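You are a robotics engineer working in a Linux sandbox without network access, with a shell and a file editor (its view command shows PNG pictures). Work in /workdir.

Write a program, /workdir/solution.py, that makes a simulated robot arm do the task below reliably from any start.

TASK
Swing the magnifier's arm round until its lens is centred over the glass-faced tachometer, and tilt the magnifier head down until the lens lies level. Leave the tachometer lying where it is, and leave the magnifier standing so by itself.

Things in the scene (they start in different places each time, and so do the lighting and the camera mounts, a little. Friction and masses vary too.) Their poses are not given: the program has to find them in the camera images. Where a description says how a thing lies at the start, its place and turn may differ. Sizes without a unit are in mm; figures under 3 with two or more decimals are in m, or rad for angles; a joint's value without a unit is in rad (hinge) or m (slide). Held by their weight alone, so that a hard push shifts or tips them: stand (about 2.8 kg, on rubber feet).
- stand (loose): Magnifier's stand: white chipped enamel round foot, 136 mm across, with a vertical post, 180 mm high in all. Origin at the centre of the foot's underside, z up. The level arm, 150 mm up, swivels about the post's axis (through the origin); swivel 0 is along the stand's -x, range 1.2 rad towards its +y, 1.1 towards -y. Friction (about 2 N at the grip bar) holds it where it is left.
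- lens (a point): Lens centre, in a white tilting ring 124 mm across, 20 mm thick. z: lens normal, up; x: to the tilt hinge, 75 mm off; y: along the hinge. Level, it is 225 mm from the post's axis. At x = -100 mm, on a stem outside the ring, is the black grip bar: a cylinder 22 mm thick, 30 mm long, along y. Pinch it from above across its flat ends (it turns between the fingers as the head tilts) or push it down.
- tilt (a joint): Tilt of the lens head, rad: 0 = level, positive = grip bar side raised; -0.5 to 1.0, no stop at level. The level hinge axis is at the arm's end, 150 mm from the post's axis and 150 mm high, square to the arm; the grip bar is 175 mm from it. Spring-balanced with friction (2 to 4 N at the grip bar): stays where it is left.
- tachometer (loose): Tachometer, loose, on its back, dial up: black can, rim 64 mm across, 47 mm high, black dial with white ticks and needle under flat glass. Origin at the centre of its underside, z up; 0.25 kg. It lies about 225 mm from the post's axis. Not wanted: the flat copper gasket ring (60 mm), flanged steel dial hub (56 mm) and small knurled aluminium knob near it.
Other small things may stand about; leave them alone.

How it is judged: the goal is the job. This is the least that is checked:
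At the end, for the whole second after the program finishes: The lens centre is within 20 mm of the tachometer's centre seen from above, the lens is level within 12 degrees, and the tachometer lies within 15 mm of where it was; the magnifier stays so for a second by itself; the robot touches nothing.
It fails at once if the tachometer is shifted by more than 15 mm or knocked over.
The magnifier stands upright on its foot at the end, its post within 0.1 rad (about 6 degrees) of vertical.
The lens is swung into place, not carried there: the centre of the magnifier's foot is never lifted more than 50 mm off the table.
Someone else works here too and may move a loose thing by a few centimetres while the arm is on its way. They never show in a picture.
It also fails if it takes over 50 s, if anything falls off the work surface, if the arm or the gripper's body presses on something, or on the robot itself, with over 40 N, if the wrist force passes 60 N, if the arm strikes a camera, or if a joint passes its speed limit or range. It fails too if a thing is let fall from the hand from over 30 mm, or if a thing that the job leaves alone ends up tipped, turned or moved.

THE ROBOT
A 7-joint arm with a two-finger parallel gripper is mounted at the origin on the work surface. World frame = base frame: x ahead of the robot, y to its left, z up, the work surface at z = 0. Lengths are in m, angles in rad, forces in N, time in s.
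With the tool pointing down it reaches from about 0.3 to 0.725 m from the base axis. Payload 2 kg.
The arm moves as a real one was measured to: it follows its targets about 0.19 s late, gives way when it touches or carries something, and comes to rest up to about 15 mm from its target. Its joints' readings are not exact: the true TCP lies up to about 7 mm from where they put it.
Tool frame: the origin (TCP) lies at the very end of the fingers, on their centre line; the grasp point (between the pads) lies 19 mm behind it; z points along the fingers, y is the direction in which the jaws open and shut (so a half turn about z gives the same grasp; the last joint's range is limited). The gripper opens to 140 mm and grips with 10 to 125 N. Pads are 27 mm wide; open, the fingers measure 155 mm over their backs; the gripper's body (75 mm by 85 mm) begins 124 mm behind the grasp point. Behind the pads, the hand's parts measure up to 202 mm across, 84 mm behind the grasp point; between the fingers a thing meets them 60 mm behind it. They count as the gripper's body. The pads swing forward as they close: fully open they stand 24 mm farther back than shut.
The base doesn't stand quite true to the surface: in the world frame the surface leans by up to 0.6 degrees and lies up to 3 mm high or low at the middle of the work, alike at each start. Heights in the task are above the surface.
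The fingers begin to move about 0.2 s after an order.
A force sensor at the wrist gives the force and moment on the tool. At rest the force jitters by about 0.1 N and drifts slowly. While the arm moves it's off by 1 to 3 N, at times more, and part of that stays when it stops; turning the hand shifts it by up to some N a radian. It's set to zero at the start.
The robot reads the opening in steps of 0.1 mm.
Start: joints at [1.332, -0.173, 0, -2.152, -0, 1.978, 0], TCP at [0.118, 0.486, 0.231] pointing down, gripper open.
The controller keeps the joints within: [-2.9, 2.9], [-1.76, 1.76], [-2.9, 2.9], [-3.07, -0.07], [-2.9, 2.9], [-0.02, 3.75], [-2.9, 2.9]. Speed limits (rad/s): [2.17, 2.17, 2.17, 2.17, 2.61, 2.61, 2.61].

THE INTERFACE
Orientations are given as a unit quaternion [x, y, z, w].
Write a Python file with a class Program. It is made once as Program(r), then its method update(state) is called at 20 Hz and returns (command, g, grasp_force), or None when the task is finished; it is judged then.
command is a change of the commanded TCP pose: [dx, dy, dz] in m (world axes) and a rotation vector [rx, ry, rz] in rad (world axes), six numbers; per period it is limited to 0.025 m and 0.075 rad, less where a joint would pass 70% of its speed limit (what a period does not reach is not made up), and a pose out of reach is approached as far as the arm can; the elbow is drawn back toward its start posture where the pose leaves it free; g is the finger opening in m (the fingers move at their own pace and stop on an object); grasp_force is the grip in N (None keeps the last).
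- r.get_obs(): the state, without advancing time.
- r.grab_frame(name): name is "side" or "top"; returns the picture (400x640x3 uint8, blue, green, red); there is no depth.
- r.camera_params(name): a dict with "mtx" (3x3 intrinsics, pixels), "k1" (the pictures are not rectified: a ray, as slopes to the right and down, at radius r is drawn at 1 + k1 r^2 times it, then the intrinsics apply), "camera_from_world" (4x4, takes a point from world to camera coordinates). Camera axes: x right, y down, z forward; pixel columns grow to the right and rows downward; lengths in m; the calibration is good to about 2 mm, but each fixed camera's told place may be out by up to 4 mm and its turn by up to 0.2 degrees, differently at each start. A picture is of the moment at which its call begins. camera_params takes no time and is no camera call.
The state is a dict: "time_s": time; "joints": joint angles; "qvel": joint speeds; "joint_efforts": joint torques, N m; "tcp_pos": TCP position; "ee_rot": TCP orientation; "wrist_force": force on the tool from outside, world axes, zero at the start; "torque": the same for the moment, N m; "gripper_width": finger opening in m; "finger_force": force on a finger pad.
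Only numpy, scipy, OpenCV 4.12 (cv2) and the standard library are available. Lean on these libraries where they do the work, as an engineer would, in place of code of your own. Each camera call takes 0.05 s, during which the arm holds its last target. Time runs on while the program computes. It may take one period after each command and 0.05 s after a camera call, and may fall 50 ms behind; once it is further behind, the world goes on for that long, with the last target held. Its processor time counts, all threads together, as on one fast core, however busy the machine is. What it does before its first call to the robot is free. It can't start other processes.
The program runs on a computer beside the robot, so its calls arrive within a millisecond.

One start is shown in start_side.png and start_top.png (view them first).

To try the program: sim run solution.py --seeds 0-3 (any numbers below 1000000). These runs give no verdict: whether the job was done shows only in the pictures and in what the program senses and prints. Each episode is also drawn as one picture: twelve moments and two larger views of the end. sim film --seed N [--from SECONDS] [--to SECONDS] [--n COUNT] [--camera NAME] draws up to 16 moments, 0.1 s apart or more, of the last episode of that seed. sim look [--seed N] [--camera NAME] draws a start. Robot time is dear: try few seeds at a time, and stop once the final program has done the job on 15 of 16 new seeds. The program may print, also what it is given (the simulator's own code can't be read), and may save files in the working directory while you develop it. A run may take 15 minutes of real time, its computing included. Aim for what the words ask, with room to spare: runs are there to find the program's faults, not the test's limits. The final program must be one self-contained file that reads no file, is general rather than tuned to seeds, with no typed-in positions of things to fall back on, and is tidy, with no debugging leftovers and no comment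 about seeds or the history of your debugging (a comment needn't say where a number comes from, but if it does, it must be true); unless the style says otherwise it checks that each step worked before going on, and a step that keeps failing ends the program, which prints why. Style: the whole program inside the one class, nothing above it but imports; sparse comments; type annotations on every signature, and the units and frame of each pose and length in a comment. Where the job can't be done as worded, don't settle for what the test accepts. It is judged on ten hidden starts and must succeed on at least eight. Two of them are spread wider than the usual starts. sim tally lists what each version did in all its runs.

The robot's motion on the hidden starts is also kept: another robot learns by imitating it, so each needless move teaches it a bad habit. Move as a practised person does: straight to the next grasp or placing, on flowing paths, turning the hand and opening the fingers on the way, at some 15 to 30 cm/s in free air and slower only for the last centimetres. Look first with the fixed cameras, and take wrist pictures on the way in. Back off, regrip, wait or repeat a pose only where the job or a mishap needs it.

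View /workdir/start_side.png

View /workdir/start_top.png

```bash
cd /workdir; ls -la; sim --help; sim run --help; sim look --help; sim film --help; nproc; python3 -c "import cv2,scipy,numpy;print(cv2.__version__,scipy.__version__,numpy.__version__)"; pip list 2>/dev/null
```

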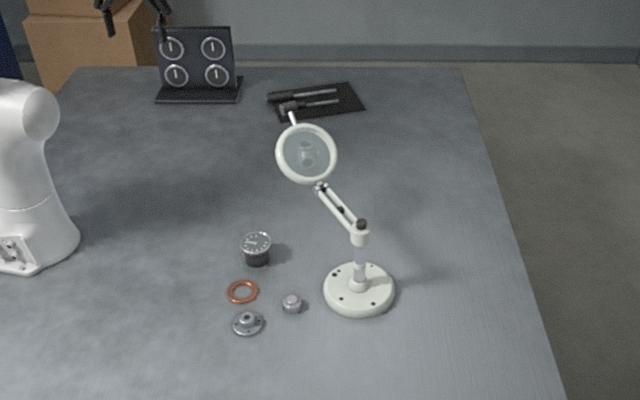

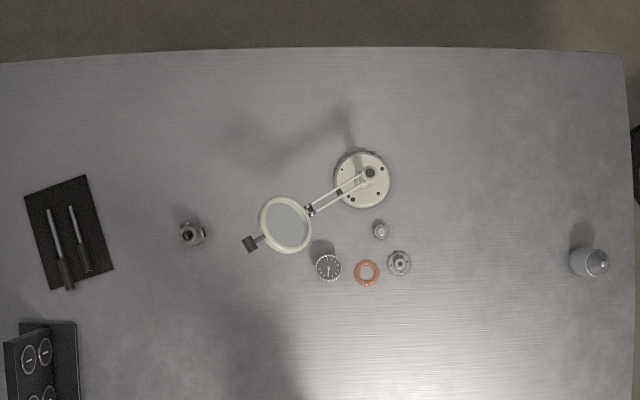

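```text
total 644
drwxr-xr-x  3 agent agent   4096 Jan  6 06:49 .
drwxr-xr-x 23 root  root    4096 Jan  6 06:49 ..
drwxr-xr-x  2 agent agent   4096 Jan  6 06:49 pics
-rw-r--r--  1 agent agent 333862 Jan  1  1970 start_side.png
-rw-r--r--  1 agent agent 307268 Jan  1  1970 start_top.png
usage: sim [-h] {run,look,film,tally} ...

positional arguments:
  {run,look,film,tally}

options:
  -h, --help            show this help message and exit
usage: sim run [-h] [--seeds SEEDS] [--film] program

positional arguments:
  program

options:
  -h, --help     show this help message and exit
  --seeds SEEDS
  --film
usage: sim look [-h] [--seed SEED] [--camera CAMERA]

options:
  -h, --help       show this help message and exit
  --seed SEED
  --camera CAMERA
usage: sim film [-h] [--seed SEED] [--from START] [--to STOP] [--n N]
                [--camera CAMERA]

options:
  -h, --help       show this help message and exit
  --seed SEED
  --from START
  --to STOP
  --n N
  --camera CAMERA
4
4.12.0 1.16.1 2.3.5
```

```bash
cd /workdir; for s in 0 1 2; do sim look --seed $s; done; sim look --seed 3 --camera top; ls -la . pics; sim tally
```

```text
picture: /workdir/pics/look_1.png
picture: /workdir/pics/look_2.png
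picture: /workdir/pics/look_3.png
picture: /workdir/pics/look_4.png
.:
total 644
drwxr-xr-x  3 agent agent   4096 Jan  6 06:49 .
drwxr-xr-x 23 root  root    4096 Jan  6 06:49 ..
drwxr-xr-x  2 agent agent   4096 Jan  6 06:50 pics
-rw-r--r--  1 agent agent 333862 Jan  1  1970 start_side.png
-rw-r--r--  1 agent agent 307268 Jan  1  1970 start_top.png

pics:
total 1340
drwxr-xr-x 2 agent agent   4096 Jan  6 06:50 .
drwxr-xr-x 3 agent agent   4096 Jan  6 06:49 ..
-rw-r--r-- 1 agent agent 352728 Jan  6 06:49 look_1.png
-rw-r--r-- 1 agent agent 335321 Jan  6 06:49 look_2.png
-rw-r--r-- 1 agent agent 356497 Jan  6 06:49 look_3.png
-rw-r--r-- 1 agent agent 310671 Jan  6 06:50 look_4.png
no runs yet
```

View /workdir/pics/look_1.png

View /workdir/pics/look_4.png

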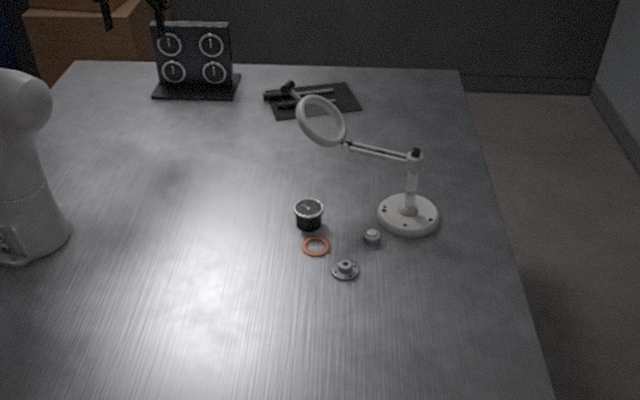

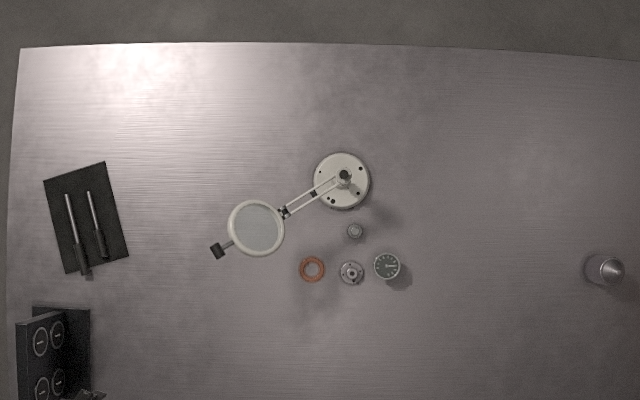

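```bash
cd /workdir; mkdir -p data; cat > cap.py <<'E'
import numpy as np, pickle, time, os
class Program:
    def __init__(s,r):
        s.r=r
        d={}
        for n in('side','top'):
            d[n]=[r.grab_frame(n) for _ in range(3)]; d[n+'_p']=r.camera_params(n)
        d['obs']=r.get_obs()
        import hashlib
        h=hashlib.md5(d['top'][0].tobytes()).hexdigest()[:6]
        pickle.dump(d,open(f'/workdir/data/c_{h}.pkl','wb'))
        print(h, d['obs'], d['side_p'], d['top_p'])
    def update(s,st): return None
E
sim run cap.py --seeds 0-1; ls data pics
```

```text
seed 0: ran (1.6 s)
  peaks (forces smoothed over 0.04 s; joint_speed as a share of its limit): {'wrist_N': 0.03, 'joint_speed': 0.0}
  printed:
    a29388 {'time_s': 0.3, 'joints': array([ 1.33199788e+00, -1.73165208e-01, -1.90888381e-04, -2.15096938e+00,
            1.73836494e-06,  1.97844687e+00,  1.07778647e-07]), 'qvel': array([ 1.04320846e-03,  2.26859648e-04, -8.00149731e-04, -1.35455545e-03,
           -5.88109435e-04,  3.54998107e-04, -8.32281037e-05]), 'joint_efforts': array([ 1.93277769e-01, -2.54624637e+01, -2.51147953e-02,  2.38156631e+01,
            6.44199468e-01,  2.51530604e+00, -1.12590423e-02]), 'tcp_pos': array([0.11843436, 0.48611466, 0.23142847]), 'ee_rot': array([ 7.86358279e-01,  6.17770632e-01,  2.42042208e-04, -2.12078796e-04]), 'wrist_force': array([-0.08365232,  0.0286532 , -0.04736935]), 'torque': array([-0.00604427,  0.00663527, -0.00558803]), 'finger_force': 0.0, 'gripper_width': 0.139986} {'mtx': array([[588.43036958,   0.        , 328.06002648],
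           [  0.        , 588.43036958, 195.80893113],
           [  0.        ,   0.        ,   1.        ]]), 'k1': -0.039657067885781286, 'camera_from_world': array([[ 0.99923646,  0.03685437,  0.01297136, -0.61792487],
           [ 0.03293007, -0.61575395, -0.78725008,  0.08718904],
           [-0.02102644,  0.78707613, -0.61649741,  1.23754114],
           [ 0.        ,  0.        ,  0.        ,  1.        ]])} {'mtx': array([[535.99165769,   0.        , 318.50178521],
           [  0.        , 535.99165769, 203.30550646],
           [  0.        ,   0.        ,   1.        ]]), 'k1': -0.181373016154487, 'camera_from_world': array([[-5.93919515e-03, -9.99982363e-01,  2.00837828e-05,
            -2.74487267e-04],
           [-9.97579959e-01,  5.92353521e-03, -6.92758116e-02,
             6.21891205e-01],
           [ 6.92744708e-02, -4.31477744e-04, -9.97597545e-01,
             1.23498270e+00],
           [ 0.00000000e+00,  0.00000000e+00,  0.00000000e+00,
             1.00000000e+00]])}
seed 1: ran (1.6 s)
  peaks (forces smoothed over 0.04 s; joint_speed as a share of its limit): {'wrist_N': 0.03, 'joint_speed': 0.0}
  printed:
    8fed5c {'time_s': 0.3, 'joints': array([ 1.33200040e+00, -1.73167438e-01, -1.90202576e-04, -2.15097104e+00,
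           -1.02702759e-06,  1.97844567e+00, -1.21130019e-06]), 'qvel': array([ 1.36514212e-05, -4.39755382e-04, -2.92383579e-04,  4.99035502e-04,
           -8.48967884e-04,  9.03306368e-04,  6.28320772e-04]), 'joint_efforts': array([  0.08972492, -25.52110375,  -0.03913812,  23.65533767,
             0.65924834,   2.46592204,  -0.03333151]), 'tcp_pos': array([0.11843338, 0.48611396, 0.23142869]), 'ee_rot': array([ 7.86356548e-01,  6.17772835e-01,  2.42613552e-04, -2.10838674e-04]), 'wrist_force': array([-0.1230787 , -0.0853793 ,  0.00851028]), 'torque': array([ 0.00584805, -0.0048032 , -0.00636328]), 'finger_force': 0.0, 'gripper_width': 0.139986} {'mtx': array([[588.43036958,   0.        , 328.06002648],
           [  0.        , 588.43036958, 195.80893113],
           [  0.        ,   0.        ,   1.        ]]), 'k1': -0.039657067885781286, 'camera_from_world': array([[ 0.99973242,  0.01560808, -0.0170728 , -0.61152181],
           [-0.00354441, -0.62598286, -0.77982876,  0.11530057],
           [-0.02285891,  0.7796806 , -0.62576004,  1.23742339],
           [ 0.        ,  0.        ,  0.        ,  1.        ]])} {'mtx': array([[535.99165769,   0.        , 318.50178521],
           [  0.        , 535.99165769, 203.30550646],
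           [  0.        ,   0.        ,   1.        ]]), 'k1': -0.181373016154487, 'camera_from_world': array([[-0.02021092, -0.99979041, -0.00326472,  0.02107996],
           [-0.99666633,  0.02040571, -0.07899261,  0.62034924],
           [ 0.07904267,  0.00165732, -0.99686986,  1.2525514 ],
           [ 0.        ,  0.        ,  0.        ,  1.        ]])}
2 run
data:
c_8fed5c.pkl
c_a29388.pkl

pics:
look_1.png
look_2.png
look_3.png
look_4.png
```

```bash
cd /workdir; sed -i "s/print(h, .*/print(h)/" cap.py; sim run cap.py --seeds 2-23 > cap.log; python3 - <<'E'
import re,os
t=open('cap.log').read()
m=re.findall(r'seed (\d+):.*?printed:\s+(\w{6})',t,re.S)+[('0','a29388'),('1','8fed5c')]
for s,h in m: os.rename(f'data/c_{h}.pkl',f'data/s{s}.pkl')
import pickle,cv2,numpy as np
for n,sl in(('top',(slice(90,360),slice(150,490))),('side',(slice(60,370),slice(160,500)))):
    ims=[pickle.load(open(f'data/s{s}.pkl','rb'))[n][0][sl] for s in range(24)]
    cv2.imwrite(f'pics/m_{n}.png',np.vstack([np.hstack(ims[i:i+6]) for i in range(0,24,6)]))
E
```

View /workdir/pics/m_top.png

View /workdir/pics/m_side.png

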